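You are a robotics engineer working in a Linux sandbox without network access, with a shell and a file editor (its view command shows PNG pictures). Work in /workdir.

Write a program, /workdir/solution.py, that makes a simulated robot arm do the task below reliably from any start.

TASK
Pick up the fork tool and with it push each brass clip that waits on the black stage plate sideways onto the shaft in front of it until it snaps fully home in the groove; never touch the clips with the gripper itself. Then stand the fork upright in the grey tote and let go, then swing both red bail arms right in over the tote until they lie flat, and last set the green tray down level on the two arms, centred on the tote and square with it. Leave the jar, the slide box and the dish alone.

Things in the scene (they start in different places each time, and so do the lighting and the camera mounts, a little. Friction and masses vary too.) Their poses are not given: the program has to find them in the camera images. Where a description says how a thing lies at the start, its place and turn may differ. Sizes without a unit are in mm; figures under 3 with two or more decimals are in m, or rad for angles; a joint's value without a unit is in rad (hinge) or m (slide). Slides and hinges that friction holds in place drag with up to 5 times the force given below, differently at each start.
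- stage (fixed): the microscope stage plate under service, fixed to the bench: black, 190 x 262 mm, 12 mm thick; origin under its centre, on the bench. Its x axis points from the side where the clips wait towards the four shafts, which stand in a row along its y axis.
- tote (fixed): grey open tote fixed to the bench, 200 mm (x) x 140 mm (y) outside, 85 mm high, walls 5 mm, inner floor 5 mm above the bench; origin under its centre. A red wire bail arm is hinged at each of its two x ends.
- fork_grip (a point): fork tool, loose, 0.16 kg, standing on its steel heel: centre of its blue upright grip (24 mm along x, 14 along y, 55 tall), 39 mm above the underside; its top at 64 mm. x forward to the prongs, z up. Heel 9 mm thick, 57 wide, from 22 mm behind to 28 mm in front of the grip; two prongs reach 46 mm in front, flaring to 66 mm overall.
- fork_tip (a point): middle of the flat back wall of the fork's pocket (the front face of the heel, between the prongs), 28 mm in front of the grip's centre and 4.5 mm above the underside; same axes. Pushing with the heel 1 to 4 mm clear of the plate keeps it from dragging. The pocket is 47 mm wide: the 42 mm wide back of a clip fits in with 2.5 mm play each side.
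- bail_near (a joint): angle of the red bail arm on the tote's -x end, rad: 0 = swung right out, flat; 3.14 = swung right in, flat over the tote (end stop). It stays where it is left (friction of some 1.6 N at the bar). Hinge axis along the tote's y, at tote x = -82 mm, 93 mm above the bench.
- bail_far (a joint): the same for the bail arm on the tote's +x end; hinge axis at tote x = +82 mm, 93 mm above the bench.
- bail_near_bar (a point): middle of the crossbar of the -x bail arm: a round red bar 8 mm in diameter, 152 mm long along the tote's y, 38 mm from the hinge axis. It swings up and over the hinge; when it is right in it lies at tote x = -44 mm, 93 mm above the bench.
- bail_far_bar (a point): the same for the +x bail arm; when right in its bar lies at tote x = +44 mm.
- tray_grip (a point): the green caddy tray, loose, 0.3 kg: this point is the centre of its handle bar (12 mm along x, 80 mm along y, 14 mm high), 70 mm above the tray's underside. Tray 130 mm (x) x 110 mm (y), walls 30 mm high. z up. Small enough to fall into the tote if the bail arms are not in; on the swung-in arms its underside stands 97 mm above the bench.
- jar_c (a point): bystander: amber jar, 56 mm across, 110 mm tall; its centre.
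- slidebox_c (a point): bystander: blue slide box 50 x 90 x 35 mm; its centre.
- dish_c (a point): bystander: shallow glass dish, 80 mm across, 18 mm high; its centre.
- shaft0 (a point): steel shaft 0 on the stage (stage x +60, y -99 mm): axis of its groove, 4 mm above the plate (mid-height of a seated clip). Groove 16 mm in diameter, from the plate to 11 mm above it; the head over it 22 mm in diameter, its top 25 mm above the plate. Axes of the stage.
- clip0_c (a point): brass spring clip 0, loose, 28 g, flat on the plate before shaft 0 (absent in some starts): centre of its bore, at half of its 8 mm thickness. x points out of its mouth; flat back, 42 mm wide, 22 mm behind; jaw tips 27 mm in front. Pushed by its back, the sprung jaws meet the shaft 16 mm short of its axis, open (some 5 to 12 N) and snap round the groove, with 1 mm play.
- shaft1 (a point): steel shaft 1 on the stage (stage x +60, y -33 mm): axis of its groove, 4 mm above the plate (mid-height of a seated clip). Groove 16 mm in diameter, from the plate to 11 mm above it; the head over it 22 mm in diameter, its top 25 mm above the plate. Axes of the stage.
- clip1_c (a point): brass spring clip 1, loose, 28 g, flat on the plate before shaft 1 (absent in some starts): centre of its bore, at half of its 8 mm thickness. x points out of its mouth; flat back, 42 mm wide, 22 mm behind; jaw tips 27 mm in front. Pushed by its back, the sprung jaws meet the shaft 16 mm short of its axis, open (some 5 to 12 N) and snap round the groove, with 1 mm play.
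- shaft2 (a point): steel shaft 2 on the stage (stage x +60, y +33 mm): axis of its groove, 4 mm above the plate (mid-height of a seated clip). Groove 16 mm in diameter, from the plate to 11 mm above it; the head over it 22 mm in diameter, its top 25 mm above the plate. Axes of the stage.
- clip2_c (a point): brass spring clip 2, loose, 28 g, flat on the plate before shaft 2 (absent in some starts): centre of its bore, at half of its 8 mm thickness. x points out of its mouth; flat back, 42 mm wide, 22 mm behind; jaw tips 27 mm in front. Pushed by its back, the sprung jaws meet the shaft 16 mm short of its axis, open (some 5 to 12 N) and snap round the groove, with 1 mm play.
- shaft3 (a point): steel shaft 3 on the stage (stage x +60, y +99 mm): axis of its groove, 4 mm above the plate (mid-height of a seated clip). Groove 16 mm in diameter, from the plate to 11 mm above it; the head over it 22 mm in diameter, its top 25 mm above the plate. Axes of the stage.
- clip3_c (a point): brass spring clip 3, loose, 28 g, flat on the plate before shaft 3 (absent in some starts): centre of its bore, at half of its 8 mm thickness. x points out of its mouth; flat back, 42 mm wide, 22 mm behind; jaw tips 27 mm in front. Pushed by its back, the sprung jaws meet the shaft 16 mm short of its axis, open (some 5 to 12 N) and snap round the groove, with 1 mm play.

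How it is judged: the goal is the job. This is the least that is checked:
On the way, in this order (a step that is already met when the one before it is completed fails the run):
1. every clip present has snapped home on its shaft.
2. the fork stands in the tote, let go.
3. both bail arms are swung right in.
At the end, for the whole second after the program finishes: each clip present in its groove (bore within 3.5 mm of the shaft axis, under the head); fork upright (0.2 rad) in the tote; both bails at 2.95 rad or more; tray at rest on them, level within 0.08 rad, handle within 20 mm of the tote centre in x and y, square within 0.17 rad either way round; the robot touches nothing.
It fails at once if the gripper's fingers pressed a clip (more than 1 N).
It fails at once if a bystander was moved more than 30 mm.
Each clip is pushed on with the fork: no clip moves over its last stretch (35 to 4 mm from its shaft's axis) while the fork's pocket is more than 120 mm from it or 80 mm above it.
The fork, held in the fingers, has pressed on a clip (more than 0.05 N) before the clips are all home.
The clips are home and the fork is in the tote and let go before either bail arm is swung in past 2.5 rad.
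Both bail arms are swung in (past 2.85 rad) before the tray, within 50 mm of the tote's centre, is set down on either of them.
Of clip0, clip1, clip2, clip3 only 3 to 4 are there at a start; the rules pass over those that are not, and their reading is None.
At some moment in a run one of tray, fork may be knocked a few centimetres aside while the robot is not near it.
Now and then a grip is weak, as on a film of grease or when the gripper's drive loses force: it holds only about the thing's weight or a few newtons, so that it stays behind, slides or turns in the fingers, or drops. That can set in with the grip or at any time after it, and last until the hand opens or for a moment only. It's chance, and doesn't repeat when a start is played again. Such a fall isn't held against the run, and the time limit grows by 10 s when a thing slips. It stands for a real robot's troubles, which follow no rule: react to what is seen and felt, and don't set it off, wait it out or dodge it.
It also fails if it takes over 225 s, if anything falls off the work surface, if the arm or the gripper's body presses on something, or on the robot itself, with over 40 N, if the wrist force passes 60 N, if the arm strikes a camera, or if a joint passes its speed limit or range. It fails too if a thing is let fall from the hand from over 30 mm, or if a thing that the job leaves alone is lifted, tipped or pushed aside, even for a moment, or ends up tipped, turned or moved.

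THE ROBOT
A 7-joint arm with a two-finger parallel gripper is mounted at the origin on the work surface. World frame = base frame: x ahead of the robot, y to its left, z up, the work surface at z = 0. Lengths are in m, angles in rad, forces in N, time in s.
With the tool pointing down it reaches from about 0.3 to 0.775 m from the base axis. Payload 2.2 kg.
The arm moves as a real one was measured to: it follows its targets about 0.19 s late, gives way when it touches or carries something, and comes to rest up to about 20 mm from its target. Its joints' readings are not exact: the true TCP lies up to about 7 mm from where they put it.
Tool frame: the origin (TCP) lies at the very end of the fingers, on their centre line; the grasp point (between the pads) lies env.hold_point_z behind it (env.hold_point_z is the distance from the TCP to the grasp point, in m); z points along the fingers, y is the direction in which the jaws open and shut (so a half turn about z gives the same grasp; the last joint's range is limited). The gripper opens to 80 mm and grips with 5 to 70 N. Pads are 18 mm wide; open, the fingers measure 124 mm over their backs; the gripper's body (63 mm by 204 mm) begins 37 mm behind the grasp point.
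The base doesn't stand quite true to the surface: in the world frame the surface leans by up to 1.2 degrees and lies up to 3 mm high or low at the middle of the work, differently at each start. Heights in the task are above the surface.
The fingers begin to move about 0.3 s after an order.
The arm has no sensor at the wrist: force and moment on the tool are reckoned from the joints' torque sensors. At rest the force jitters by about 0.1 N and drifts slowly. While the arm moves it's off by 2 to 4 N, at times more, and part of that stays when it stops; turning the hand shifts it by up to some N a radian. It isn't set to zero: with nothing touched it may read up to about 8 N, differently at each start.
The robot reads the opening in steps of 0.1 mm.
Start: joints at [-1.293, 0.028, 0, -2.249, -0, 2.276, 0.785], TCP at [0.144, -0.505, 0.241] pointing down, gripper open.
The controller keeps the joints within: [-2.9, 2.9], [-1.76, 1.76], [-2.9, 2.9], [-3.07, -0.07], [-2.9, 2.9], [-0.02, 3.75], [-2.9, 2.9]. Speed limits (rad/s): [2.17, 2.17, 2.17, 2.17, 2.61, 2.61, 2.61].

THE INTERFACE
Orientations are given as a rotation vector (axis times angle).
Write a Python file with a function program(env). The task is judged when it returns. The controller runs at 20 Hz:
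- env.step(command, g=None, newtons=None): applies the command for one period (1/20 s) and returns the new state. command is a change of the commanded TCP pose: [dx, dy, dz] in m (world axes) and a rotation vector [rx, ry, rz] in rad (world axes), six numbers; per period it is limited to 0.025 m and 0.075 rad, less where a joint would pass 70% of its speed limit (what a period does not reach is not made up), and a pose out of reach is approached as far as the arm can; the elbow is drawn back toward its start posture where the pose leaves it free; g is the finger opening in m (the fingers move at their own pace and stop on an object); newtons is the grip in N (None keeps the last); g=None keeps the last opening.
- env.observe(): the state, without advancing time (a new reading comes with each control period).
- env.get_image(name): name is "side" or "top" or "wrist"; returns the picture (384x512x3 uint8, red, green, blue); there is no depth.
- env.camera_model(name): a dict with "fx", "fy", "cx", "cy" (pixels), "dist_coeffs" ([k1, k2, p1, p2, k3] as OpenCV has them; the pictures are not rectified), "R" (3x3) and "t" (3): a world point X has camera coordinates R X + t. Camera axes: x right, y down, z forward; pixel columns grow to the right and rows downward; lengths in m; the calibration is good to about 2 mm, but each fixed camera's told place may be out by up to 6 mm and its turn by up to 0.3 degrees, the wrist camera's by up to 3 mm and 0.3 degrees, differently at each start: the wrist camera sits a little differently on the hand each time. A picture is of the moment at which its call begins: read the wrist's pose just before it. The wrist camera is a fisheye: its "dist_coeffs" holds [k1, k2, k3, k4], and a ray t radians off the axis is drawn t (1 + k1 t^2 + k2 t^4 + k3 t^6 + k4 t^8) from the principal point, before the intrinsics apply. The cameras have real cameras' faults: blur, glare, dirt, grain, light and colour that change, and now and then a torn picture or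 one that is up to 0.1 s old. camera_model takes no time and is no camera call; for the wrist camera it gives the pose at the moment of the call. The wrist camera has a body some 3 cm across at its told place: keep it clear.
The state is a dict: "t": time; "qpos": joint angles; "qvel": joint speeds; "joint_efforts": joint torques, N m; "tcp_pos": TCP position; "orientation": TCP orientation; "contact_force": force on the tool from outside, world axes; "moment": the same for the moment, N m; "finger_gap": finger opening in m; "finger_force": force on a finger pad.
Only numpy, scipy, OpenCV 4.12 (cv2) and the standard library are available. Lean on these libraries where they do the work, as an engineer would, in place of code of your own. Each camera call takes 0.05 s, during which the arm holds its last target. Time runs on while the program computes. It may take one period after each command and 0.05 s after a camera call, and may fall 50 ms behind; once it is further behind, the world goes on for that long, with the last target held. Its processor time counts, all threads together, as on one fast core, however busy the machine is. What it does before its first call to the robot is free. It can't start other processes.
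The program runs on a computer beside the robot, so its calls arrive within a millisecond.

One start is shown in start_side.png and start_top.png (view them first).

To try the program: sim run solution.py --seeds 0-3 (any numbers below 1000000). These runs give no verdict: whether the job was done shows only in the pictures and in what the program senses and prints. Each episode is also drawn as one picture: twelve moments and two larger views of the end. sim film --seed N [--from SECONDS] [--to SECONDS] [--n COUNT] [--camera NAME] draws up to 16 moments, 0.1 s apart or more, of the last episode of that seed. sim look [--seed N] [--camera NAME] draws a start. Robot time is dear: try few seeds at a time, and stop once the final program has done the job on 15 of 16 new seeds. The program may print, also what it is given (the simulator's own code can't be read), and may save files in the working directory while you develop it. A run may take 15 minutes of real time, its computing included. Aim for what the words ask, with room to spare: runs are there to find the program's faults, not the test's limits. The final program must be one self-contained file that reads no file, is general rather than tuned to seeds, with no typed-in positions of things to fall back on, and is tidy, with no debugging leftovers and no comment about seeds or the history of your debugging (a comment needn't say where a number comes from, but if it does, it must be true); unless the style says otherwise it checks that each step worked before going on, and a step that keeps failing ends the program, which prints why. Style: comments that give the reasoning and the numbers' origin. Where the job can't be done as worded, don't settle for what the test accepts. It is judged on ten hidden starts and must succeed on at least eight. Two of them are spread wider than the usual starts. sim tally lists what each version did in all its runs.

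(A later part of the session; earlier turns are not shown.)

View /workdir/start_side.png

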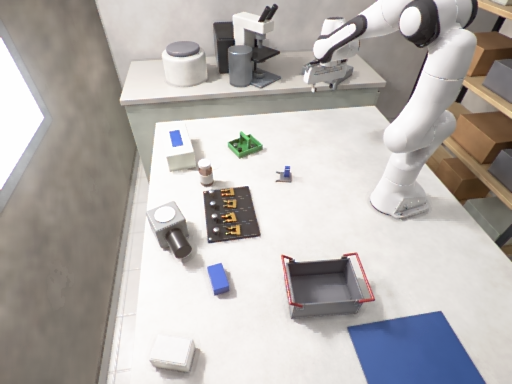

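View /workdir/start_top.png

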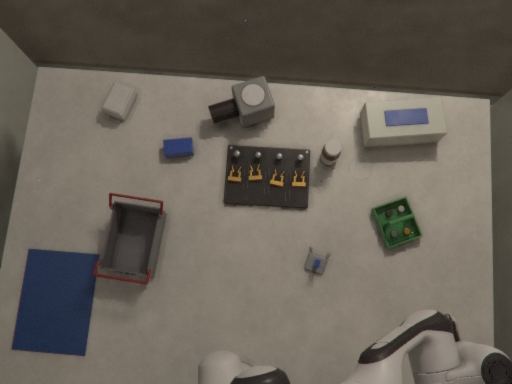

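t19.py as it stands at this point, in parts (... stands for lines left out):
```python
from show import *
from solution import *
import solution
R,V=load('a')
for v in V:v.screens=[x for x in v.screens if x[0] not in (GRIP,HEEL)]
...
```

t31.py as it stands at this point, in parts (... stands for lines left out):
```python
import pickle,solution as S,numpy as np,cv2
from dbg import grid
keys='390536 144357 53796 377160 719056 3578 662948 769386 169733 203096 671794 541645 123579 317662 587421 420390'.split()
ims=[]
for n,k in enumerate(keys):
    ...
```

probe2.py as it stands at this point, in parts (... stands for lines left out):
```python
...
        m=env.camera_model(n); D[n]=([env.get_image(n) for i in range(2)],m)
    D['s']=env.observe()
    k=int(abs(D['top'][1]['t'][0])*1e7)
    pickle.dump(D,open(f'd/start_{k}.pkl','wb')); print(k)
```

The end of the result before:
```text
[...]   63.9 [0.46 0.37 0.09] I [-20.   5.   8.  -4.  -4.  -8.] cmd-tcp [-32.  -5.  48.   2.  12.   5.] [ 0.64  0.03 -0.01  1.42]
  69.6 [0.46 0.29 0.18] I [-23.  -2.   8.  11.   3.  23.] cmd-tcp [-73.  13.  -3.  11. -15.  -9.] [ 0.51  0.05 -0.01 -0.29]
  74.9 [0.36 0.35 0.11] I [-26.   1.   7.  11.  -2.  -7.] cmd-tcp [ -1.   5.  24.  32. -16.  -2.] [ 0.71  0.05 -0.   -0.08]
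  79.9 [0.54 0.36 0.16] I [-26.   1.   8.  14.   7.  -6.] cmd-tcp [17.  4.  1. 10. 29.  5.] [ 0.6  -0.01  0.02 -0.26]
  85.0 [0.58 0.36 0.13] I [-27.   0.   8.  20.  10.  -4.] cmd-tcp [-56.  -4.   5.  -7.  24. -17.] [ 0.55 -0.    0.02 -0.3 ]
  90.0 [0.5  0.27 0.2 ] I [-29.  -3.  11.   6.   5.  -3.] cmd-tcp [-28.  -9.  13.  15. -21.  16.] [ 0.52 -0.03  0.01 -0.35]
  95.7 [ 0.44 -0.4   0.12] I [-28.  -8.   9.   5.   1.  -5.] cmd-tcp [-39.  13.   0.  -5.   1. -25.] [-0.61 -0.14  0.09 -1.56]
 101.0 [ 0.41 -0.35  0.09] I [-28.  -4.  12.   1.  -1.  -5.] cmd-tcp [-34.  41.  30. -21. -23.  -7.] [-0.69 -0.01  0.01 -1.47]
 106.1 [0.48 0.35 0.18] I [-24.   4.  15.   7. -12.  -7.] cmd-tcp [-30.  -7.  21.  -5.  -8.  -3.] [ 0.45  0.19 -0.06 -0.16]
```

```bash
cd /workdir && cat > t36.py <<'E'
from show import *
lim=np.array([2.17]*4+[2.61]*3)*.7*.05
for key in sys.argv[1:]:
    R,V=load(key);print(key);a=S.Arm.__new__(S.Arm);lost=np.zeros(6);second=np.zeros(3);L=R['log'];n=0;sq=0
    for i in range(1,len(L)):
        s,ref,cmd,I=L[i];d=S.difference(cmd,L[i-1][2]);a.state=L[i-1][0];J=a.jacobian();dq=np.linalg.pinv(J)@d
        r=np.max(abs(dq)/lim)
        if r>1: lost+=d*(1-1/r);n+=1
        a.state=dict(a.state,qpos=np.array(a.state['qpos'])+dq/2,tcp_pos=np.array(a.state['tcp_pos'])+d[:3]/2);second+=(a.jacobian()@dq-d)[:3];sq+=d[:3]@d[:3]
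        if i%300==0: print('%6.1f'%s['t'],'I',(I*1e3).round(0),'lost',(lost*1e3).round(0),n,'2nd',(second*1e3).round(0),'rms step',np.sqrt(sq/i)*1e3)
E
python3 t36.py 317662 769386 3578
```

```text
317662
  16.9 I [  4.   3.   5.  -5. -15. -17.] lost [-0. -0.  0.  0. -0.  0.] 1 2nd [-18.   6.  -4.] rms step 7.66407597460526
  32.8 I [ -7.   1.   9. -10.  -3.  -2.] lost [-6. -0.  1.  1.  0.  1.] 2 2nd [-23.   7.  -4.] rms step 5.9624505012896
  48.5 I [-10.  -1.   9. -10.  -6.  -2.] lost [-13.  -0.   2.   0.   1.   0.] 3 2nd [-30.   7.  -4.] rms step 5.431715249801602
  64.5 I [-16.   0.  10.  -2.  -4.  -4.] lost [-19.  -0.   4.  -2.   2.  -1.] 4 2nd [-36.   5.  -4.] rms step 5.128720249266038
  80.4 I [-30.   1.  10.   5.   2. -24.] lost [-35.  -2.   7.   3. -17. -15.] 6 2nd [-47.   2.  -6.] rms step 5.264464012283749
  96.0 I [-29.  -1.   9.  13.  11. -19.] lost [-32.  -2.   6.   2. -15. -15.] 7 2nd [-53.  -4.  -7.] rms step 5.247090499502994
 111.7 I [-30.  -3.   8.   6.   9. -24.] lost [-32.  -2.   6.   2. -15. -15.] 7 2nd [-66.  -7.  -7.] rms step 5.430404608788086
769386
  16.9 I [  4.   1.   5. -14.  -6.   1.] lost [0. 0. 0. 0. 0. 0.] 0 2nd [-17.  10.  -3.] rms step 7.86591191315137
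  32.7 I [ -4.   1.   7. -11.  -8.  -1.] lost [-4.  0.  1.  0.  0.  3.] 1 2nd [-23.  11.  -3.] rms step 6.340538988898728
  48.6 I [ -6.   1.   8. -10.  -7.  -0.] lost [-8.  0.  2.  0.  1.  4.] 2 2nd [-31.  11.  -3.] rms step 5.776080461048472
  64.3 I [-17.   2.   7.   6.   0.  -7.] lost [-20.  -2.   4.   4. -12.   5.] 4 2nd [-39.   9.  -3.] rms step 5.603143588058716
  80.5 I [-18.   1.   5.  21.   5.   4.] lost [-18.  -1.   3.   4. -12.   5.] 5 2nd [-47.   3.  -4.] rms step 5.541973680419734
  96.3 I [-19.  -2.   4.   3.  -1.  -1.] lost [-18.  -1.   3.   4. -12.   5.] 5 2nd [-61.   6.  -5.] rms step 5.780189504340656
3578
  16.8 I [ 1. -1.  3. -5. -4.  7.] lost [-2.  0.  0. -1. -2.  1.] 1 2nd [-24.   4.  -5.] rms step 8.469592174417873
  32.5 I [-8.  3.  8.  1. -6. -6.] lost [-8.  0.  2.  0. -2.  5.] 2 2nd [-29.   4.  -5.] rms step 6.518922415541596
  48.2 I [-11.   1.   8.  -6.  -7.   5.] lost [-13.   0.   3.   1.  -1.   7.] 3 2nd [-36.   4.  -3.] rms step 5.78308811866304
  63.9 I [-20.   5.   8.  -4.  -4.  -8.] lost [-19.   0.   5.  -1.  -1.   5.] 4 2nd [-43.   1.  -4.] rms step 5.5707351152132185
  79.9 I [-26.   1.   8.  14.   7.  -6.] lost [-26.  -2.   6.   6. -14.  -3.] 5 2nd [-50.  -8.  -3.] rms step 5.597181671391037
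  95.7 I [-28.  -8.   9.   5.   1.  -5.] lost [-29.  -3.   6.   8. -17.  -2.] 7 2nd [-67.  -9.  -4.] rms step 5.950411260015539
```

```bash
cd /workdir && cat mock.py tune.py | head -120; ls -t *.py | head -40
```

```text
from part_arm import *
from t3 import fk
from t14 import mass
class Mock:
    def __init__(s,fs=1.,seed=0):
        s.rng=np.random.default_rng(seed);s.q=np.array([-1.293,.028,0,-2.249,0,2.276,.785]);s.q0=s.q.copy();s.v=np.zeros(7);s.qc=s.q.copy();s.hist=[s.q.copy()]*4;s.t=0
        s.f=np.array([.7,1.6,.45,1.3,.45,1.35,.4])*fs*s.rng.uniform(.8,1.2,7);s.ks,s.ds,s.ms=s.rng.uniform(.85,1.15),s.rng.uniform(.75,1.1),s.rng.uniform(.9,1.3);s.dl=seed%3;s.b=np.array([0,1.2,0,-.2,.2,.1,0]);p,R,J=fk(s.q);s.p,s.R=p,R
    def observe(s):
        p,R,J=fk(s.q);return dict(t=s.t,qpos=s.q.copy(),qvel=s.v+s.rng.normal(size=7)*5e-4,tcp_pos=p,orientation=Rotation.from_matrix(R).as_rotvec(),contact_force=np.zeros(3),finger_gap=.08)
    def step(s,d,g=None,n=None):
        s.p=s.p+d[:3];s.R=Rotation.from_rotvec(d[3:]).as_matrix()@s.R
        for i in range(2):
            p,R,J=fk(s.qc);P=np.linalg.pinv(J);s.qc=s.qc+P@np.r_[s.p-p,Rotation.from_matrix(s.R@R.T).as_rotvec()]+.015*(np.eye(7)-P@J)@(s.q0-s.qc)
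        s.hist.append(s.qc.copy());p,R,J=fk(s.q)
        K=np.diag([50,57,55,32,40,37,14])+J.T@np.diag([400,400,400,7,7,7])@J;D=np.diag([5,10.8,5,7.1,3,2.2,1.])+J.T@np.diag([37,37,37,4,8.6,2])@J;M=mass(s.q)+np.diag([.3,.6,.3,.2,.15,.15,.1])
        K=K*s.ks;D=D*s.ds;M=M*s.ms;h=.0125;A=M+h*D
        for k in range(4):
            qc=s.hist[-2] if k>=s.dl+1 else s.hist[-3]
            b=M@s.v+h*(K@(qc-s.q)+s.b);v=s.v.copy();f=(h*s.f).tolist()
            for it in range(8):
                for j in range(7):
                    a=A[j,j];r=b[j]-A[j]@v+a*v[j];v[j]=(r-f[j])/a if r>f[j] else (r+f[j])/a if r<-f[j] else 0.
            s.v=v;s.q=s.q+h*v
        s.t+=.05;return s.observe()
def trial(fs,verbose=False):
    e=Mock(fs);a=Arm(e);out=[]
    E=[];a.watch=lambda:E.append(difference(a.ref,a.tcp))
    for g,sp in [(hand(.45,-.2,.15,0),.3),(hand(.55,-.1,.07,1.57),.3),(hand(.55,-.1,.05,1.57),.02),(hand(.55,-.1,.053,1.57),.02),(hand(.575,-.1,.053,1.57),.025),(hand(.595,-.093,.053,1.57),.02),(hand(.63,-.093,.053,1.57),.02),(hand(.58,-.093,.053,1.57),.08)]:
        E.clear();a.move(g,sp);m=np.abs(np.array(E)).max(0);t=e.t;a.settle();out.append(np.r_[m*1e3,e.t-t,E[-1]*1e3])
    E.clear();a.wait(3,False);print('hunt',np.ptp(E,axis=0)*1e3)
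    return np.array(out)
if __name__=='__main__':
  np.set_printoptions(precision=1,suppress=True,linewidth=160)
  for fs in (.7,1,1.4): print(trial(fs))
import os;os.environ['OMP_NUM_THREADS']='1';os.environ['OPENBLAS_NUM_THREADS']='1'
from mock import *
from multiprocessing import Pool
F0=np.array([.7,1.6,.45,1.3,.45,1.35,.4])
def setp(p): Arm.FRICTION=F0*np.array([p[1],p[0],p[1],p[0],p[1],p[0],p[0]]);Arm.KP,Arm.KI,Arm.V0,Arm.LAM,Arm.CAP,Arm.LAG,Arm.ACC,Arm.TD,Arm.DS=p[2:]
def run(p,fs,seed,verbose=False):
    setp(p);e=Mock(fs,seed);e.q=np.array([.4,.1,0,-2.2,0,2.3,-.4]);e.qc=e.q.copy();e.hist=[e.q.copy()]*4;e.p,e.R,_=fk(e.q)
    a=Arm(e);E=[];a.watch=lambda:E.append(difference(a.ref,a.tcp));c=0
    for g,sp,w,st in [(hand(.42,.0,.16,1.),.3,.05,1),(hand(.55,-.1,.12,1.57),.3,.05,1),(hand(.55,-.1,.07,1.57),.1,.2,1),(hand(.553,-.102,.05,1.57),.02,.7,0),(hand(.553,-.102,.053,1.57),.03,.5,1),(hand(.575,-.102,.053,1.57),.03,1,0),(hand(.595,-.096,.053,1.57),.025,1,1),(hand(.63,-.096,.053,1.57),.02,1,0),(hand(.61,-.096,.053,1.57),.08,.3,0),(hand(.61,-.096,.065,1.57),.08,.2,1),(hand(.45,.3,.2,1.57),.3,.05,1)]:
        E.clear();a.move(g,sp);t=e.t
        if st:a.settle()
        m=np.abs(np.array(E)).max(0)*1e3
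        c+=w*(((.3 if w>.4 else 1)*m[0])**2+m[1]**2+m[2]**2+(.05*np.linalg.norm(m[3:]))**2)+3*(e.t-t)
        if verbose:print(m,e.t-t)
    E.clear();a.wait(1.5,True);h=np.abs(np.diff(E,axis=0))[:,:3].sum()*1e3
    if verbose:print('hunt',h)
    return c+h
def cost(p): return np.mean([run(p,fs,i) for i,fs in enumerate((.65,1,.85,1.3,1.1))])
if __name__=='__main__':
    np.set_printoptions(precision=3,suppress=True,linewidth=160)
    print(cost(np.array([.9,.9,.7,1.8,.009,4.7,2.5,.04,0,0,1])))
    rng=np.random.default_rng(0);mu=np.array([.85,.6,.6,1.8,.01,4.5,2.5,.03,.012,.1,.9]);sd=np.array([.1,.2,.25,.6,.003,1.5,.8,.02,.005,.05,.15]);print(cost(mu))
    with Pool(4) as P:
        for it in range(9):
            X=np.maximum(mu+sd*rng.normal(size=(32,11)),[.1,0,0,.3,.002,.3,.5,-.05,0,0,.3]);c=np.array(P.map(cost,X));b=X[np.argsort(c)[:8]];mu=b.mean(0);sd=.6*sd+.4*b.std(0);print(np.sort(c)[:3],mu,flush=True)
    for fs in (.7,1,1.3):run(mu,fs,7,True)
t36.py
t35.py
t34.py
t33.py
t32.py
dev.py
solution.py
part_job.py
part_vis.py
t31.py
t30.py
hook.py
part_arm.py
tune.py
mock.py
t22.py
t21.py
t20.py
t19.py
show.py
t18.py
raw.py
t17.py
t16.py
t15.py
t14.py
t13.py
t12.py
t11.py
t10.py
t9.py
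t8.py
t7.py
t6.py
dbg.py
t5.py
t4.py
t3.py
probe2.py
t2.py
```

```bash
cd /workdir && cat > t37.py <<'E'
from show import *
for key in sys.argv[1:]:
    R,V=load(key)
    F=[x for x in R['fits'] if x[0]=='measure_tote']
    for k in (-3,-2)[:1]:
        f=F[k];tote=f[2][1][1]@S.inv(S.pose(.082,0,.093,pitch=-f[3][5]));t0=V[f[1][-1]].time
        print(key,F[-4][3][4:])
        for s,ref,cmd,I in [l for l in R['log'] if t0+1<l[0]['t']<t0+8.2][::5]:
            print('%.2f'%s['t'],(S.apply(S.inv(tote),s['tcp_pos'])*1e3).round(1),(S.apply(S.inv(tote),ref[:3,3])*1e3).round(1),np.round(s['contact_force'],1),round(s['finger_gap']*1e3,1))
E
python3 t37.py 377160 3578
```

```text
377160 [0.0239 0.4843]
84.22 [-120.5   -0.    86.9] [-120.    -0.    88.6] [-1.9 -1.   0.5] 24.0
84.47 [-119.7    0.4   87.3] [-120.    0.   88.] [-1.4 -1.1  0.6] 24.0
84.72 [-119.5    0.1   87.2] [-120.    0.   88.] [-1.5 -1.4  0.7] 24.0
84.97 [-119.5    0.1   87.2] [-120.    0.   88.] [-1.8 -1.3  1. ] 13.2
85.22 [-120.6    0.2   86.9] [-120.    0.   88.] [-5.4 -2.2  0.3] 7.6
85.47 [-120.5    0.1   87.2] [-119.3   -0.    93.6] [-3.8 -0.5 -5.6] 7.6
85.72 [-119.7    0.1   91.2] [-116.7   -0.   100.3] [-4.8 -1.9 -8.3] 7.6
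85.97 [-117.3   -0.1   98.3] [-112.4   -0.   106.2] [-7.3 -1.1 -5.4] 7.6
86.22 [-114.7   -0.2  103.4] [-106.5   -0.   111. ] [-11.5  -1.7  -4.3] 7.6
86.47 [-110.6   -0.4  109.1] [-99.4  -0.  114.8] [-16.1  -3.6   1.8] 7.6
86.72 [-106.2   -0.4  113.7] [-91.5  -0.  117.8] [-22.3  -7.5   9.6] 7.6
86.97 [-93.   -0.9 122.3] [-83.  -0. 119.] [-13.7  -4.4   6.7] 7.6
87.22 [-80.7  -0.9 124. ] [-74.5  -0.  118.3] [-9.8 -4.8 10.7] 7.6
87.47 [-69.   -1.  120.2] [-66.4  -0.  115.6] [-7.6 -6.3  8.9] 7.6
87.72 [-61.5  -1.  115.5] [-59.    0.  111.3] [-6.  -4.5  8.5] 7.6
87.97 [-54.9  -1.  109.1] [-52.9   0.  105.4] [-5.7 -4.2  7.1] 7.6
88.22 [-50.   -0.9 101.8] [-48.2  -0.   98.3] [-4.8 -3.4  7.2] 7.6
88.47 [-46.8  -0.8  93.8] [-45.2  -0.   90.3] [-4.4 -4.1  8.1] 7.6
88.72 [-45.1  -0.7  86.3] [-44.   -0.   81.8] [-4.8 -4.9  7.1] 7.6
88.97 [-44.8  -0.6  82.6] [-44.   -0.   78.9] [-3.6 -5.   7.7] 7.6
89.22 [-44.7  -0.5  80.2] [-44.   -0.   71.7] [-9.7 -8.4 15.5] 7.6
89.47 [-44.7  -0.5  80.5] [-44.7  -0.5  80.1] [-6.6 -6.1  7.3] 7.6
89.72 [-44.8  -0.6  80.2] [-44.7  -0.5  80.1] [-1.5 -1.3 -0. ] 13.8
89.97 [-45.   -0.7  79.7] [-44.7  -0.5  80.1] [-1.4 -1.2  0.2] 23.9
90.22 [-44.7  -0.5  80.6] [-44.7  -0.6  83.8] [-1.9 -1.3 -1.1] 24.0
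90.47 [-43.2  -0.2 111.8] [-44.5  -0.8 114.3] [-0.8 -2.5 -0.5] 24.0
90.72 [-43.8  -1.7 154.7] [-44.2  -1.1 155.9] [-1.  -2.1 -0.3] 24.0
90.97 [-43.1  -1.3 167.6] [-44.1  -1.2 168.1] [-1.6 -2.3 -0.8] 24.0
91.22 [-24.3   1.  169.4] [-22.4  -1.  165.9] [-2.5 -2.2  1.2] 24.0
3578 [0.0525 0.5103]
71.58 [-120.3   -0.4   89.1] [-120.    -0.1   89.9] [ 2.3 -8.1 -0.8] 24.0
71.83 [-120.2   -0.3   86.9] [-120.    0.   88.] [ 2.3 -7.8 -0.1] 24.0
72.08 [-120.1   -0.5   86.9] [-120.    0.   88.] [ 2.4 -8.1 -0.4] 24.0
72.33 [-120.    -0.6   86.9] [-120.    0.   88.] [ 2.4 -8.1 -0.3] 24.0
72.58 [-119.9   -0.7   86.9] [-120.    0.   88.] [ 2.4 -8.1 -0.2] 24.0
72.83 [-119.9   -0.7   86.8] [-120.    0.   88.] [ 2.4 -8.1 -0.2] 24.0
73.08 [-119.8   -0.6   87.1] [-120.    0.   88.] [ 2.5 -8.1 -0.4] 24.0
73.33 [-119.8   -0.6   87.1] [-120.    0.   88.] [ 2.5 -8.3 -0.5] 24.0
73.58 [-119.9   -0.4   87.1] [-120.    0.   88.] [ 2.3 -8.5 -0.5] 17.8
73.83 [-120.3   -0.3   87.1] [-120.    0.   88.] [-1.4 -9.9 -0.3] 7.6
74.08 [-120.3   -0.4   87.3] [-119.5    0.    92.3] [ 1.1 -7.5 -6.5] 7.6
74.33 [-119.7   -0.5   90.8] [-117.2    0.    99.2] [-1.5 -8.4 -8.3] 7.6
74.58 [-117.8   -0.7   98.1] [-113.1    0.   105.3] [-4.9 -8.6 -7.2] 7.6
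74.83 [-115.4   -0.8  103.5] [-107.4    0.   110.4] [-8.1 -9.4 -4.2] 7.6
75.08 [-112.6   -0.9  108.1] [-100.5    0.   114.2] [-13.5 -11.7   1. ] 7.6
75.33 [-108.8   -1.   112.9] [-92.6   0.  117.5] [-17.9 -12.7   5.6] 7.6
75.58 [-95.6  -1.3 123.2] [-84.2   0.  118.9] [-13.2 -12.6  10. ] 7.6
75.83 [-81.2  -1.5 127.1] [-75.7   0.  118.5] [ -8.  -14.4  13.9] 7.4
76.08 [-67.2  -1.5 125.3] [-67.5   0.  116.1] [ -0.3 -13.6  11.3] 6.2
76.33 [-57.3  -1.4 119.9] [-60.   0. 112.] [  1.8 -11.7   9.8] 4.7
76.58 [-50.   -0.9 112.6] [-53.7   0.  106.3] [  2.6 -10.9   7.6] 0.8
76.83 [-45.4  -0.7 104.2] [-48.7   0.   99.4] [ 3.5 -9.7  5.2] 0.4
77.08 [-42.9  -0.6  95.6] [-45.5   0.   91.5] [ 3.7 -9.7  4.3] 0.4
77.33 [-42.4  -0.5  93.1] [-44.1   0.   83.1] [ -3.8 -14.3  13.4] 0.4
77.58 [-42.4  -0.6  92.9] [-44.    0.   79.7] [ -4.1 -14.6  18.5] 0.4
77.83 [-42.4  -0.6  93.4] [-42.4  -0.5  92.8] [ -1.5 -11.1   6.9] 0.4
78.08 [-40.4   0.3  93.7] [-42.4  -0.5  92.8] [ 1.5 -7.1  0. ] 6.6
78.33 [-41.4  -0.4  93.2] [-42.4  -0.5  92.8] [ 1.8 -7.3 -0. ] 23.7
78.58 [-41.4  -0.4  93.2] [-42.4  -0.5  92.8] [ 1.5 -7.3 -0.3] 24.0
```

```bash
cd /workdir && mkdir -p old && cp part_*.py old/ && cat > part_head.py <<'E'
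"""Pushes the clips onto their shafts with the fork, stands the fork in the tote, swings the bail
arms in and sets the tray on them.

The overhead camera says roughly where things are. Each is then measured with the wrist camera, by
fitting the outline of its known shape to the edges in the picture. The fork and a clip are measured
in the same picture, so most of the error of the camera and of the joint readings cancels; heights
are found by touch. Every step is checked by sight or feel and tried again if it did not work.

Lengths are in m, except in shapes and where written with MM.
"""
E
python3 - <<'E'
def edit(name,pairs):
    p=open(name).read()
    for a,b in pairs:
        if isinstance(a,tuple):
            assert p.count(a[0])==1,(name,a[0],p.count(a[0]));i=p.index(a[0]);j=p.index(a[1],i) if a[1] else len(p);p=p[:i]+b+p[j:]
        else:
            assert p.count(a)==1,(name,a,p.count(a));p=p.replace(a,b)
    open(name,'w').write(p)
open('edit.py','w').write('''def edit(name,pairs):
    p=open(name).read()
    for a,b in pairs:
        if isinstance(a,tuple):
            assert p.count(a[0])==1,(name,a[0],p.count(a[0]));i=p.index(a[0]);j=p.index(a[1],i) if a[1] else len(p);p=p[:i]+b+p[j:]
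        else:
            assert p.count(a)==1,(name,a,p.count(a));p=p.replace(a,b)
    open(name,'w').write(p)
''')
edit('part_arm.py',[
('from scipy.ndimage import map_coordinates','from numpy.linalg import inv, norm\nfrom scipy.ndimage import map_coordinates'),
('import numpy as np\nimport cv2\n','import cv2\nimport numpy as np\n'),
('DT = 0.05\n','DT = 0.05       # the control period\n'),
('inv = np.linalg.inv\n','''def wrist_zero(T):
    """The yaw that a tool pointing down has at this place with the last joint at zero."""
    return np.arctan2(T[1, 3], T[0, 3]) + np.pi / 4


def unwound(T):
    """Yaw of a tool pose, on the branch that the last joint's range allows."""
    return wrist_zero(T) + wrap(yaw_of(T) - wrist_zero(T))
'''),
(('class Arm:','    def __init__(self, env):'),'''class Arm:
    """Makes the measured TCP follow a reference pose.

    The arm moves as if tied to its commanded pose by springs and dampers, in the joints and at the
    tool, with dry friction in each joint; left alone it stops some 5 mm and 0.03 rad short. So the
    command is the reference, plus a PID term, plus the stretch that those springs need to overcome
    the damping and most of the friction.
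    """

    # Franka Panda's modified DH table (a, d, alpha in quarter turns); it reproduces the reported TCP.
    DH = [(0, .333, 0), (0, 0, -1), (0, .316, 1), (.0825, 0, 1), (-.0825, .384, -1), (0, 0, 1), (.088, 0, 1)]
    # The robot drops the part of a step that takes a joint past 70% of its speed limit, and the record
    # of the commanded pose would then be wrong; 55% leaves room for the error of the prediction.
    JOINT_STEP = .55 * DT * np.array([2.17] * 4 + [2.61] * 3)
    # Springs and dampers (SI units) of a model that matches logged moves of this arm.
    K_JOINT = np.diag([50., 57, 55, 32, 40, 37, 14])
    K_TOOL = np.diag([400., 400, 400, 7, 7, 7])
    D_JOINT = np.diag([5, 10.8, 5, 7.1, 3, 2.2, 1])
    D_TOOL = np.diag([37, 37, 37, 4, 8.6, 2])
    # The rest was tuned on that model, with its friction varied from 65 to 130%.
    KP, KI, TD = 1.05, 1.5, .075
    FRICTION = np.array([.3, 1.3, .2, 1.05, .2, 1.05, .32])     # N m made up for in each joint
    FRICTION_SPEED = .012       # rad/s over which that sets in
    CLOSING_RATE = 4.5          # 1/s: an error asks for this speed per unit, and so for friction's help
    DAMPING_SHARE = .82
    LAG, INERTIA = .02, .003    # s and s^2: lead for the reference's speed and acceleration
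    # Errors in fast moves are lag, not offsets, so the integral takes in no more than this.
    INTAKE = np.array([2 * MM] * 3 + [.013] * 3)
    WINDUP = np.array([.03] * 3 + [.1] * 3)

'''),
(('    def step(self, ref=None','        self.command = shifted(self.command, d)'),'''    def step(self, soft=False, rate=np.zeros(6), lead=np.zeros(6), acceleration=np.zeros(6)):
        """One period. rate is the reference's velocity now; lead and acceleration are those to come.
        soft holds the integral still, so that no force builds up against something that guides the hand."""
        error = difference(self.ref, self.tcp)
        if not soft:
            intake = self.KI * DT * np.clip(error, -self.INTAKE, self.INTAKE)
            self.integral = np.clip(self.integral + intake, -self.WINDUP, self.WINDUP)
        J = self.jacobian()
        J_inverse = np.linalg.pinv(J)
        error += self.TD * (rate - J @ self.state["qvel"])
        torque = (self.DAMPING_SHARE * (self.D_JOINT + J.T @ self.D_TOOL @ J) @ J_inverse @ lead
                  + self.FRICTION * np.tanh(J_inverse @ (lead + self.CLOSING_RATE * error) / self.FRICTION_SPEED))
        stretch = J @ np.linalg.solve(self.K_JOINT + J.T @ self.K_TOOL @ J, torque)
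        ahead = self.LAG * lead + self.INERTIA * acceleration
        d = difference(shifted(self.ref, ahead + self.KP * error + self.integral + stretch), self.command)
        d /= max(1, norm(d[:3]) / .024, norm(d[3:]) / .07, *np.abs(J_inverse @ d) / self.JOINT_STEP)
'''),
('''        for i, ref in enumerate(poses):
            # Velocity and acceleration are taken two periods ahead, which covers the arm's dead time.
            self.step(ref, soft, rates[i]''','''        for i, ref in enumerate(poses):
            self.ref = ref
            # Velocity and acceleration are taken two periods ahead, which covers the arm's dead time.
            self.step(soft, rates[i]'''),
('''        """Straight move with a trapezoidal speed profile. The hand turns the way that does not wind
        up the last joint: its yaw stays between -2.2 and 4.1 rad from the arm's own heading."""''',
'''        """Straight move with a trapezoidal speed profile. The hand turns, at up to 0.9 rad/s, the way
        that does not wind up the last joint."""'''),
('''    def settle(self''','''    def probe(self, goal, speed, stop, soft=False):
        """A move that stop() ends on contact; returns whether it did. The hand then ceases to press,
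        also after a slip: the reference comes back to it and the wound-up integral is dropped."""
        integral, way, stopped = self.integral, goal[:3, 3] - self.ref[:3, 3], True
        try:
            stopped = self.move(goal, speed, stop, soft)
        finally:
            if stopped:
                overrun = (self.ref[:3, 3] - self.tcp[:3, 3]) @ way / max(way @ way, MM ** 2)
                self.ref, self.integral = shifted(self.ref, -overrun * way), integral
        return stopped

    def settle(self'''),
(('    def wait(self',None),'''    def wait(self, seconds):
        for _ in range(round(seconds / DT)):
            self.step(soft=True)

    def fingers(self, opening, newtons=None, wait=True):
        self.opening, self.newtons = opening, newtons
        if wait:
            self.wait(.45)      # they start 0.3 s after the order
            for _ in range(30):
                gap = self.gap
                self.wait(2 * DT)
                if abs(self.gap - gap) < .25 * MM:
                    break
'''),
])
edit('part_vis.py',[
('def edges(view, shape, T, colour):','def edges(view, shape, T):'),
('            _, pixels, normals = edges(view, shape, T, colour)','            _, pixels, normals = edges(view, shape, T)'),
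('points, pixels, normals = edges(view, shape, T, colour)','points, pixels, normals = edges(view, shape, T)'),
('''# Where that outline of the pads fits on average over 16 starts; a start's own camera error comes on top.
''','''# Where that outline of the pads fits when the camera is where it is told to be: x and z are the means
# over 16 starts, y is zero by symmetry.
'''),
(('    return peak(score * np.minimum(brass',None),'''    return peak(score * np.minimum(brass / brass.max(), .6), yaws, points)


def rough_tote(view):
    """Two red bars, 152 mm long and, swung out, 200 to 240 mm apart, with their side arms."""
    def template(x, y):
        bails = block(np.abs(x) - 112, y, 12, 80) | block(np.abs(x) - 97, np.abs(y) - 76, 15, 6)
        return against(bails, block(x, y, 140, 96))

    red, points = overhead(view, "red", 105 * MM)
    return peak(*best_match(red, template, .17, CELL, np.radians(np.arange(-88, 90, 4))), points)


def match_tray(green, points):
    """A green square: the tray's sides differ too little to tell at this stage."""
    return peak(*best_match(np.maximum(green, 0), lambda x, y: against(block(x, y, 60, 60), block(x, y, 80, 80)),
                            .11, CELL, np.radians(np.arange(0, 90, 6))), points)


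def rough_tray(view):
    return match_tray(*overhead(view, "green", 25 * MM))


def rough_fork(view):
    """The place of a small, lone patch of blue. The slide box and other blue things are large, so
    they have more blue on a ring 40 mm out."""
    blue, points = overhead(view, "blue", 50 * MM)
    ring = cv2.circle(np.zeros((25, 25), np.uint8), (12, 12), 10, 1, 2)
    score = cv2.blur(blue, (4, 4)) - cv2.dilate(cv2.blur(blue, (3, 3)), ring)
    return points[np.unravel_index(np.argmax(score), score.shape)][:2]
'''),
('''def peak(score, yaws, points):
    i = np.unravel_index(np.argmax(score), score.shape)
    return pose(*points[i][:2], 0, yaws[i]), score[i]


''',''),
('''def block(x, y''','''def peak(score, yaws, points):
    i = np.unravel_index(np.argmax(score), score.shape)
    return pose(*points[i][:2], 0, yaws[i])


def block(x, y'''),
])
edit('part_job.py',[
('''    which are what the clips must meet, have a say in the last step."""''','''    which are what the clips must meet, have a say in the last step. Also returns the lesser share seen."""'''),
('''    if share.min() < .4:
        raise Failure("the stage and its shafts are not to be made out")
    return guess @ pose(*p)
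''','''    return guess @ pose(*p), share.min()
'''),
('''    score[(np.abs(points[..., 1]''','''    # The neighbouring lanes are 66 mm away, and no clip gets past its shaft.
    score[(np.abs(points[..., 1]'''),
('    rough, _ = peak(score, yaws, points)\n','    rough = peak(score, yaws, points)\n'),
(('def measure_held_fork','def spot_fork'),'''def measure_held_fork(view, guess):
    """The fork's pose in the tool frame when it has just been taken. The pads centre it, so it can only
    lie off towards the camera and in height; the grip's top and foot, seen at different slants, give
    both. (The grip's width would too, but it seems to change with the light.)"""
    p, _ = fit([view], lambda p: [(GRIP_ENDS, view.tcp @ shifted(guess, p), "blue")], np.zeros(3),
               [.004, .0005, .003], bloom=.01)
    return shifted(guess, p)


def measure_creep(view, taken):
    """How far the fork has slid down between the pads and swung about their middle, 9 mm behind the
    TCP; also its pose in the tool frame now, and the share of the outline seen."""
    def held(p):
        return pose(z=-9 * MM, pitch=p[1]) @ pose(z=9 * MM + p[0]) @ taken

    p, share = fit([view], lambda p: [(GRIP_ENDS, view.tcp @ held(p), "blue")], np.zeros(2), [.005, .05], bloom=.01)
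    return *p, held(p), share[0]


'''),
('''    ring = np.zeros((49, 49), np.uint8)
    cv2.circle(ring, (24, 24), 22, 1, 2)
''','''    ring = cv2.circle(np.zeros((49, 49), np.uint8), (24, 24), 22, 1, 2)
'''),
('''    """Where on the ground frame the fork stands, near its origin: a small patch of blue."""''',
'''    """Where on the ground frame, near its origin, the fork stands: a small, lone patch of blue."""'''),
(('FORK_HOLD = 43','    def say'),'''FORK_HOLD = 43 * MM
WORKING_TURN = np.pi / 2
HOVER = 16 * MM             # of the heel over the plate: 8 mm above the clips, more than it may slide unnoticed
SKIM = 2 * MM               # the same while pushing; the task asks for 1 to 4 mm
TRAY_HOLD = 60 * MM         # the pads (18 mm) then cover the handle bar, 63 to 77 mm up
CAMERA = np.array([.0845, -.0225, -.0942])  # the wrist camera's place in the tool frame, as camera_model has it
TRIES = 5


class Job:
    def __init__(self, env):
        self.env, self.arm = env, Arm(env)
        self.camera_error = np.zeros(3)
        self.stage = self.tote = self.tray = None       # world poses
        self.fork_place = None      # where the fork was last known to stand
        self.bails = None           # both angles
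        self.clips = {}             # lane: (x, y, yaw) on the stage
        self.clip_strength = None   # how strongly a clip's outline shows in this light, from above
        self.held = None            # pose in the tool frame of what is carried
        self.taken = None           # the same when the fingers closed

'''),
(('    def view_from','    def grip('),'''    def view_from(self, point, height, yaw):
        """A picture with the camera over a point. The empty hand gets there above everything (the jar
        is 110 mm tall, a bail arm on end 135) and stays well within the arm's reach."""
        goal = hand(*point[:2], height, yaw) @ pose(*-CAMERA[:2])
        goal[:2, 3] *= np.clip(norm(goal[:2, 3]), .33, .7) / norm(goal[:2, 3])
        self.rise(min(height, .16))
        self.go(goal, tolerance=5 * MM)
        return self.look()

    def views_of(self, T, height):
        """Pictures of the stage or the tote, for as long as more are wanted. Each is from another
        place, as glare and dirt on the lens hide something else from each."""
        for x, y in ((0, 0), (-.05, 0), (0, -.04)):
            yield self.view_from(apply(T, [x, y, 0]), height, yaw_of(T) + WORKING_TURN)

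    def reach_down(self, goal):
        """Lowers the open hand round a thing; gives up if the fingers land on something. Moving alone
        shifts the force reading by up to 5 N."""
        arm, zero = self.arm, self.arm.force(4)[2]
        if arm.probe(goal, .08, lambda: arm.force()[2] - zero > 12):
            return False
        arm.settle()
        return True

    def touch_down(self, distance, speed=.02):
        """Creeps down until the ground bears 5 N; returns whether it did. The force reading has an
        unknown offset that changes when the arm starts off, so it is zeroed once under way."""
        arm, up, readings = self.arm, self.stage[:3, 2], []

        def touched():
            readings.append(arm.force(1))
            return len(readings) > 7 and (arm.force() - np.mean(readings[3:7], axis=0)) @ up > 5

        return arm.probe(shifted(arm.ref, -distance * up), speed, touched)

'''),
(('    def let_go_after','    def on_bench'),'''    def let_go_after(self, slip):
        """Stands down what may still hang in the fingers and opens them; returns about where it is.
        The hand goes at most 8 mm lower than where it took the thing, so it stays above the clips."""
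        self.say(f"slip: {slip}")
        self.arm.watch = None
        self.arm.wait(.3)
        if self.arm.gap > 5 * MM:
            height = apply(inv(self.stage) @ self.arm.ref, self.taken[:3, 3])[2]
            self.touch_down(height + 8 * MM, .04)
        where = self.carried
        self.release(.06)
        return where

    # ---- the scene

    def survey(self):
        self.calibrate()
        top = self.look("top")
        self.tray, self.fork_place = rough_tray(top), rough_fork(top)
        stage, tote = rough_stage(top), rough_tote(top)
        self.survey_tote(tote)
        self.survey_stage(stage)
        # The tote stands on the same leaning bench as the stage.
        self.tote[:3, :3] = (self.stage @ pose(yaw=yaw_of(self.tote) - yaw_of(self.stage)))[:3, :3]
        self.say(f"clips in lanes {list(self.clips)}, bail arms at {self.bails.round(2)} rad")

    def survey_tote(self, guess):
        for view in self.views_of(guess, .22):
            self.tote, self.bails, share = measure_tote(view, guess)
            if share > .5:
                return
        raise Failure("the tote's bail arms are not to be made out")

    def survey_stage(self, guess):
        """A lane counts as empty once it has looked so in two pictures. An empty lane's best outline
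        is about a twentieth as strong as a clip's."""
        looks = []
        for view in self.views_of(guess, .16):
            if not looks:
                self.stage, share = measure_stage(view, guess)
                if share < .4:
                    continue
            view.screens.append((HEADS, self.stage))
            looks.append([measure_clip(view, self.stage, lane) for lane in range(4)])
            best = [max(found, key=lambda f: f[1]) for found in zip(*looks)]
            self.clip_strength = np.median([strength for _, strength in best])
            self.clips = {lane: clip for lane, (clip, strength) in enumerate(best) if strength > .3 * self.clip_strength}
            if len(self.clips) == 4 or (len(self.clips) == 3 and len(looks) > 1):
                return
        raise Failure("the stage, with at least three clips on it, is not to be made out")

'''),
('''        """Distance of the hand's body and camera from the tote and its bail arms."""''','''        """Distance of the hand and its camera from the tote and its bail arms."""'''),
('rough_forks(self.look(camera))[0][0]','rough_fork(self.look(camera))'),
('''            fits = [measure_grip([view]''','''            # The grip alone hardly tells its sides from its ends, so the heel has a say.
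            fits = [measure_grip([view]'''),
('abs(unwound(tcp) - np.arctan2(tcp[1, 3], tcp[0, 3]) - np.pi / 4)','abs(unwound(tcp) - wrist_zero(tcp))'),
('''            return max(8 * MM - self.hand_room(tcp), 0) + max(wrist - 2.65, 0) + .1 * MM * (turn != WORKING_TURN) * (1 + wrist)
''','''            trouble = max(8 * MM - self.hand_room(tcp), 0) + max(wrist - 2.65, 0)     # the joint ends at 2.9
            return trouble, turn != WORKING_TURN, wrist
'''),
(('    def check_fork','    @staticmethod'),'''    def check_fork(self):
        """A picture of the fork in the hand. A little creep is taken into account; more raises Slip."""
        view = self.look()
        slide, swing, now, share = measure_creep(view, self.taken)
        if share < .4:
            raise Slip("the fork is not in its place in the fingers")
        if abs(slide) > 7 * MM or abs(swing) > .08:     # that swing lifts one prong 5 mm above the other
            raise Slip(f"the fork has slid {slide / MM:.0f} mm and swung {swing:.2f} rad")
        self.held[:3, 3] = self.along_sight(now, self.held[2, 3])[:3, 3]
        view.screens += [(GRIP, view.tcp @ self.held), (HEEL, view.tcp @ self.held), (HEADS, self.stage), (TOTE, self.tote)]
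        view.screens += [(BAIL_SCREEN, bail_pose(self.tote, end, angle)) for end, angle in enumerate(self.bails)]
        return view

'''),
('''        """Ends with the fork in the hand, just lifted. If it cannot be taken the working way where it
        stands, it is first moved to a free place."""''','''        """Ends with the fork in the hand, just lifted. For pushing it has to be taken the working way
        and from level ground; if it does not stand so, it is first moved to a free place."""'''),
('''            self.taken, _ = measure_held_fork''','''            self.taken = measure_held_fork'''),
('''                if turn == WORKING_TURN or any_way:
''','''                # After a slip it may stand on a clip or on the plate's edge.
                on_stage = PLATE.distance(apply(inv(self.stage) @ fork, HEEL.points) * [1, 1, 0]).min() < MM
                if any_way or (turn == WORKING_TURN and not on_stage):
'''),
('''        """Carries the fork to above a pose, as low as what lies on the way allows: a low fall does no harm."""
''','''        """Carries the fork to above a pose, as low as what lies on the way allows: a low fall does no
        harm. The heel has to clear the tray's handle (77 mm), the hand's body the bail arms (135 mm)."""
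'''),
('''        self.say("moving the fork to where it can be taken the working way")
''','''        """Stands the fork on the bench before the stage, facing it, away from the tote and the tray."""
        self.say("moving the fork to where it can be taken the working way")
'''),
(('    def look_at_clip','        change = clip'),'''    def look_at_clip(self, lane):
        """Checks the fork and measures a lane's clip (None if too little of it shows); also returns
        the picture. From this close a clip shows about half as strongly as from above."""
        self.arm.settle()
        view = self.check_fork()
        clip, strength = measure_clip(view, self.stage, lane)
        return (clip if strength > .3 * self.clip_strength else None), view

    def find_clip(self, lane):
        """The same with the fork hovering. A tote close to the stage can hide the outer lane from the
        camera, so the hand draws back towards the middle until the clip shows."""
        for _ in range(TRIES):
            clip, view = self.look_at_clip(lane)
            if clip is not None:
                return clip, view
            x, y, _ = self.pocket_now()
            self.carry(self.pocket(x - .01, y - np.sign(LANES[lane]) * .015, 0, HOVER))
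        raise Failure(f"clip {lane} is not to be seen")

    def take_aim(self, lane):
        """Measures fork and clip in one picture, from just behind the clip.
        The joint readings are off by a few mm, differently from place to place. A clip that still lies
        at its known yaw has not been touched, so where it now seems to be shows that error."""
        clip, view = self.find_clip(lane)
'''),
('''        self.say(f"aim {change} askew {askew:.3f} {share:.2f}")
''',''),
(('    def push_clip','    # ---- the tote'),'''    def push_clip(self, lane):
        entry = plan_push(self.clips, lane)[1][0]
        self.travel_with_fork(self.pocket(*entry, HOVER))
        self.carry(self.pocket(*entry, HOVER))
        self.take_aim(lane)
        if is_home(self.clips[lane], lane):
            return
        entry, seat, ready = plan_push(self.clips, lane)[1]

        # The push wants the height to about 1 mm, so the plate is felt for. A clip is 8 mm thick.
        self.carry(self.pocket(*entry, HOVER), .05)
        if not self.touch_down(HOVER + 12 * MM):
            raise Slip("the fork does not reach the plate")
        felt = self.pocket_now()[2] - PLATE_TOP
        if felt > 6 * MM:
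            raise Slip(f"the fork met something {felt / MM:.0f} mm above the plate")
        self.held = self.along_sight(self.held, self.held[2, 3] + felt)
        self.carry(self.pocket(*entry, SKIM), .03)
        self.arm.settle()
        self.carry(self.pocket(*seat, SKIM), .03)
        self.carry(self.pocket(*ready, SKIM), .025)

        # The jaws only gather a shaft within some 5 mm of their middle: see that the clip has come
        # along. If it is hidden, the force limit has to catch a miss.
        clip, _ = self.look_at_clip(lane)
        x, y, _ = self.pocket_now()
        ahead, aside, yaw = np.zeros(3) if clip is None else clip - [x + CLIP_BACK, y, 0]
        if abs(ahead) < 4.5 * MM and abs(aside) < 7 * MM and abs(yaw) < .15:
            # More than the pocket's play to one side can only be an error in where the fork is taken to be.
            line = LANES[lane] - (aside - np.clip(aside, -2 * MM, 2 * MM))
            self.carry(self.pocket(x + 3 * MM, line, 0, SKIM), .02)
            self.snap(line)

        # Back out until the prongs (18 mm) are off the clip.
        x, y, _ = self.pocket_now()
        self.carry(self.pocket(x - .02, y, 0, SKIM), .06)
        self.carry(self.pocket(x - .02, y, 0, HOVER), .06)
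        self.clips[lane], _ = self.find_clip(lane)

    def snap(self, line):
        """Pushes until the clip is against the shaft. The arm gives way, so the reference runs well past
        the end; the measured place and force decide when to stop."""
        arm, home, forces = self.arm, SHAFT_X - CLIP_BACK, []

        def done():
            forces.append(-arm.force() @ self.stage[:3, 0])
            push, short = forces[-1] - np.mean(forces[:8]), home - self.pocket_now()[0]
            # Opening the jaws takes up to 12 N, further out; twice that is a jam.
            return short < -5 * MM or (short < 3 * MM and push > 10) or push > 24

        arm.probe(self.pocket(home + .03, line, 0, SKIM) @ inv(self.held), .02, done)

    def seat_clips(self):
        tries = dict.fromkeys(self.clips, 0)
        while waiting := [lane for lane, clip in self.clips.items() if not is_home(clip, lane)]:
            if self.held is None:
                self.pick_fork()
            # A clip with its neighbours out of the way goes first; among equals, work towards the tote.
            here = self.pocket_now()[1]
            lane = min(waiting, key=lambda i: (plan_push(self.clips, i)[0]
                                               + .002 * (LANES[i] + abs(LANES[i] - here) / 2)))
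            if tries[lane] == TRIES:
                raise Failure(f"clip {lane} will not go home")
            tries[lane] += 1
            try:
                self.push_clip(lane)
                x, y, _ = self.clips[lane]
                self.say(f"clip {lane} lies {np.hypot(x - SHAFT_X, y - LANES[lane]) / MM:.1f} mm from its shaft's axis")
            except Slip as slip:
                self.fork_place = self.let_go_after(slip)[:2, 3]

'''),
('''        """Over the long wall, between the bail arms. The hand lies across the tote, a little short of
        the middle, which keeps the camera from the far bail."""''','''        """Over the long wall, 20 mm above it, between the bail arms. The hand lies across the tote, a
        little short of the middle, which keeps the camera from the far bail arm."""'''),
('''        self.check_fork()
        arm.move(over(middle, .02), .12)
        if not self.touch_down(.035):''','''        arm.move(over(middle, .03), .12)      # high enough for a fork that has slid down in the fingers
        if not self.touch_down(.04):'''),
('''        self.say(f"floor felt at {apply(inv(self.tote), self.carried[:3, 3])[2] / MM:.1f}")
''',''),
(('    def look_at_bails','    def close_bails'),'''    def look_at_bails(self):
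        for view in self.views_of(self.tote, .2):
            tote, bails, share = measure_tote(view, self.tote, sweep_bails(view, self.tote))
            if share > .4:
                self.tote, self.bails = tote, bails
                return
        raise Failure("the tote's bail arms are not to be made out")

    def at_bar(self, end, angle, depth):
        """Tool pose with the fingertips this far below a bail's bar."""
        x, _, z = apply(inv(self.tote) @ bail_pose(self.tote, end, angle), [38 * MM, 0, 0])
        return self.tote @ hand(x, 0, z - depth, np.pi / 2)

    def lead_bar(self, end, start, finish):
        """Takes the bar lightly, so that it can turn between the pads, and leads it round the hinge.
        Returns whether the fingers got hold of it."""
        arm = self.arm
        # The bar goes mid-pad, unless the inner finger would then land on the tote's rim, 8 mm under the hinge.
        depth = 10 * MM if start > .25 else (5 + 20 * start) * MM
        if not self.reach_down(self.at_bar(end, start, depth)):
            return False
        arm.fingers(0, 15)
        taken = arm.gap > 5 * MM
        if taken:
            # The bar rolls towards the fingertips as it rises, so the hand sinks a little on the way.
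            arm.follow([self.at_bar(end, a, depth + min(a - start, 1) * 3 * MM)
                        for a in np.arange(start, finish, .9 * DT)], soft=True)
            if finish == np.pi:     # onto the end stop, with more than the hinge's friction (up to 8 N)
                zero = arm.force(10)[2]
                arm.probe(self.at_bar(end, np.pi, .03), .03, lambda: arm.force()[2] - zero > 10, soft=True)
        arm.fingers(.024)
        return taken

    def swing_bail(self, end):
        self.rise(.17)
        self.arm.fingers(.024, wait=False)
        self.go(self.at_bar(end, self.bails[end], -.04), tolerance=2 * MM)
        self.tote, self.bails, _ = measure_tote(self.look(), self.tote, self.bails)
        start = np.clip(self.bails[end], 0, np.pi)
        # Only the fingertips reach a bar that lies flat: it is raised a little and taken again, deeper.
        stops = [start, np.pi] if start > .25 else [start, .6, np.pi]
        if all(self.lead_bar(end, a, b) for a, b in zip(stops, stops[1:])):
            self.bails[end] = np.pi

'''),
('''                self.rise(.17)
                self.swing_bail(end)
            self.look_at_bails()
''','''                self.swing_bail(end)
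            self.look_at_bails()
            self.say(f"bail arms at {self.bails.round(2)} rad")
'''),
(('def measure_tote','def sweep_bails'),'''def measure_tote(view, guess, angles=None):
    """The tote's pose, both bail angles and the lesser share seen, from the red bail arms; the grey
    rim's highlights mislead. Without angles, the guess is a rough one and the arms are swung out."""
    def parts(p):
        return [(BAIL, bail_pose(guess @ pose(*p[:4]), end, p[4 + end]), "red") for end in (0, 1)]

    if angles is None:
        p, share = max((fit([view], parts, [0, 0, 0, 0, a, a], [.015, .015, .005, .1, .4, .4], (12, 8, 4, 2, 2))
                        for a in (.3, .9)), key=lambda f: f[1].sum())
    else:
        p, share = fit([view], parts, [0, 0, 0, 0, *angles], [.003, .003, .003, .02, .1, .1], (6, 4, 2, 2))
    return guess @ pose(*p[:4]), p[4:], share.min()


'''),
('rough_tray(self.look(camera))[0][:2, 3]','rough_tray(self.look(camera))[:2, 3]'),
('''                score, yaws = best_match(np.maximum(green, 0), tray_template, .11, CELL, np.radians(np.arange(0, 90, 6)))
                rough, _ = peak(score, yaws, apply(inv(ground), points))
                # The sides differ little, so both ways round are tried.
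                fits += [measure_tray([view], ground @ rough @ pose(yaw=a), [.01, .01, .006, .15, .05, .05]) for a in (0, np.pi / 2)]
''','''                rough = ground @ match_tray(green, apply(inv(ground), points))
                fits += [measure_tray([view], rough @ pose(yaw=a), [.01, .01, .006, .15, .05, .05]) for a in (0, np.pi / 2)]
'''),
('''        self.say(f"tray check {difference(tray, nominal).round(4)} {share:.2f}")
''',''),
('''            return self.release(.05)
''','''            self.release(.05)
            return
'''),
('''            near = min(-.19, apply(inv(self.stage), tray[:3, 3])[0])
''',''),
('min(near - apply','min(-.19 - apply'),
('''            # Low over the free bench on the robot's side of the stage, away from the jar and the dish;
            # then up beside the tote, 20 mm above the bail arms.
''','''            # Low over the free bench before the stage (half the plate and half the tray's diagonal make
            # 0.18 m), away from the jar and the dish; then up beside the tote, 20 mm above the bail arms.
'''),
('''        self.say(f"arms felt at {apply(inv(self.tote), self.carried[:3, 3]) / MM}")
''',''),
('self.tray = rough_tray(self.look("top"))[0]','self.tray = rough_tray(self.look("top"))      # it may have been knocked since the start'),
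('''def tray_template(x, y):
    return against(block(x, y, 60, 60), block(x, y, 80, 80))


''',''),
])
E
sed -i 's/np\.linalg\.norm/norm/g' part_*.py
sed -i 's/edges(view,s,T,c)/edges(view,s,T)/g' dbg.py
sh build.sh; python3 -m pyflakes solution.py 2>/dev/null; python3 -c "import solution"; awk 'length>120{print FILENAME": "FNR": "length}' solution.py; wc -l solution.py
cat > t38.py <<'E'
from show import *
import time
keys='390536 144357 53796 377160 719056 3578 662948 769386 169733 203096 671794 541645 123579 317662 587421 420390'.split()
for k in keys:
    d=pickle.load(open(f'd/start_{k}.pkl','rb'));f,m=d['top'];v=S.View([f[0],f[1],f[0]],m,False)
    f,m=d['side'];w=S.View([f[0],f[1],f[0]],m,False)
    print(k,S.rough_tray(v)[:2,3],S.rough_tray(w)[:2,3],S.rough_fork(v),S.rough_fork(w),S.rough_tote(v)[:2,3],S.rough_stage(v)[:2,3])
for key in '377160 3578 769386 317662'.split():
    R,V=load(key);F=[x for x in R['fits'] if x[0]=='measure_held_fork']
    v=V[F[0][1][0]];taken=S.measure_held_fork(v,S.inv(S.hand(z=S.FORK_HOLD,yaw=np.pi/2)));print(key,taken[:3,3])
    print(np.array([[r[0]*1e3,r[1],r[3]] for r in (S.measure_creep(V[x[1][0]],taken) for x in F[1:])]).T.round(2))
E
python3 t38.py
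```

```text
solution.py: 740: 129
solution.py: 802: 122
solution.py: 924: 121
solution.py: 986: 124
solution.py: 1012: 123
solution.py: 1280: 124
solution.py: 1347: 127
1367 solution.py
390536 [ 0.408 -0.4  ] [ 0.408 -0.376] [ 0.46 -0.06] [ 0.452 -0.048] [0.496 0.204] [ 0.632 -0.12 ]
144357 [ 0.512 -0.384] [ 0.52 -0.38] [0.428 0.1  ] [0.432 0.092] [0.5   0.256] [ 0.616 -0.044]
53796 [ 0.504 -0.416] [ 0.512 -0.384] [0.452 0.116] [0.456 0.124] [0.432 0.36 ] [ 0.588 -0.128]
377160 [ 0.512 -0.256] [ 0.512 -0.236] [0.428 0.008] [0.432 0.024] [0.492 0.32 ] [0.596 0.012]
719056 [ 0.508 -0.424] [ 0.512 -0.404] [ 0.408 -0.152] [ 0.404 -0.164] [0.48 0.38] [0.576 0.068]
3578 [ 0.432 -0.376] [ 0.44  -0.352] [ 0.436 -0.016] [ 0.44  -0.008] [0.472 0.356] [ 0.608 -0.04 ]
662948 [ 0.396 -0.32 ] [ 0.404 -0.296] [ 0.456 -0.008] [0.46  0.004] [0.412 0.332] [0.644 0.036]
769386 [ 0.4   -0.408] [ 0.412 -0.384] [ 0.352 -0.232] [0.372 0.66 ] [0.516 0.172] [ 0.568 -0.08 ]
169733 [ 0.468 -0.352] [ 0.476 -0.348] [ 0.416 -0.196] [0.38  0.656] [0.46  0.308] [0.544 0.044]
203096 [ 0.488 -0.256] [ 0.492 -0.228] [0.452 0.008] [0.456 0.028] [0.516 0.348] [ 0.648 -0.012]
671794 [ 0.496 -0.264] [ 0.5  -0.24] [0.428 0.048] [0.428 0.06 ] [0.516 0.276] [ 0.604 -0.02 ]
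541645 [ 0.524 -0.396] [ 0.512 -0.356] [0.444 0.052] [0.384 0.676] [0.536 0.256] [ 0.612 -0.108]
123579 [ 0.516 -0.404] [ 0.52  -0.392] [0.436 0.076] [0.376 0.664] [0.512 0.276] [ 0.616 -0.096]
317662 [ 0.548 -0.268] [ 0.544 -0.26 ] [ 0.44 -0.06] [ 0.432 -0.06 ] [0.532 0.26 ] [0.628 0.008]
587421 [ 0.5  -0.28] [ 0.484 -0.292] [ 0.416 -0.076] [ 0.424 -0.072] [0.528 0.272] [ 0.604 -0.028]
420390 [ 0.444 -0.316] [ 0.432 -0.296] [ 0.424 -0.044] [ 0.424 -0.032] [0.484 0.272] [ 0.6   -0.048]
377160 [0.001  0.0004 0.0405]
[[ 0.03 -0.44 -0.04 -0.08  0.   -0.67  0.05 -0.33 -0.64 -0.63 -0.63 -0.62 -0.61 -0.55]
 [ 0.    0.01  0.    0.    0.    0.01  0.    0.01  0.01  0.01  0.01  0.01  0.01  0.01]
 [ 0.91  0.91  0.86  0.86  0.83  0.91  0.9   0.88  0.91  0.88  0.85  0.85  0.88  0.91]]
3578 [-0.0013  0.0003  0.0423]
[[-0.09 -0.3   0.    0.    0.    0.    0.    0.    0.    0.    0.57]
 [ 0.01  0.05  0.    0.    0.    0.    0.    0.    0.    0.    0.02]
 [ 1.    1.    0.    0.    0.    0.    0.    0.    0.    0.    1.  ]]
769386 [0.0018 0.0007 0.0405]
[[-0.76  2.77  2.85  4.71  3.1   3.87  4.56  4.42  3.97  4.63  3.81]
 [ 0.01 -0.    0.02 -0.01  0.   -0.01 -0.02 -0.02 -0.01 -0.02  0.  ]
 [ 1.    1.    0.94  1.    0.82  0.97  1.    0.97  0.94  0.88  0.9 ]]
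317662 [-0.0022  0.0006  0.0447]
[[-0.72 -0.94 -0.57 -0.49 -0.09 -1.36  0.26 -1.29 -1.28 -1.13 -0.85 -1.12 -1.24 -1.26 -2.13]
 [ 0.01  0.01  0.01  0.01 -0.    0.02 -0.01  0.02  0.01  0.01  0.    0.01  0.02  0.01  0.02]
 [ 1.    1.    1.    1.    1.    1.    1.    1.    1.    1.    1.    1.    1.    1.    0.79]]
```

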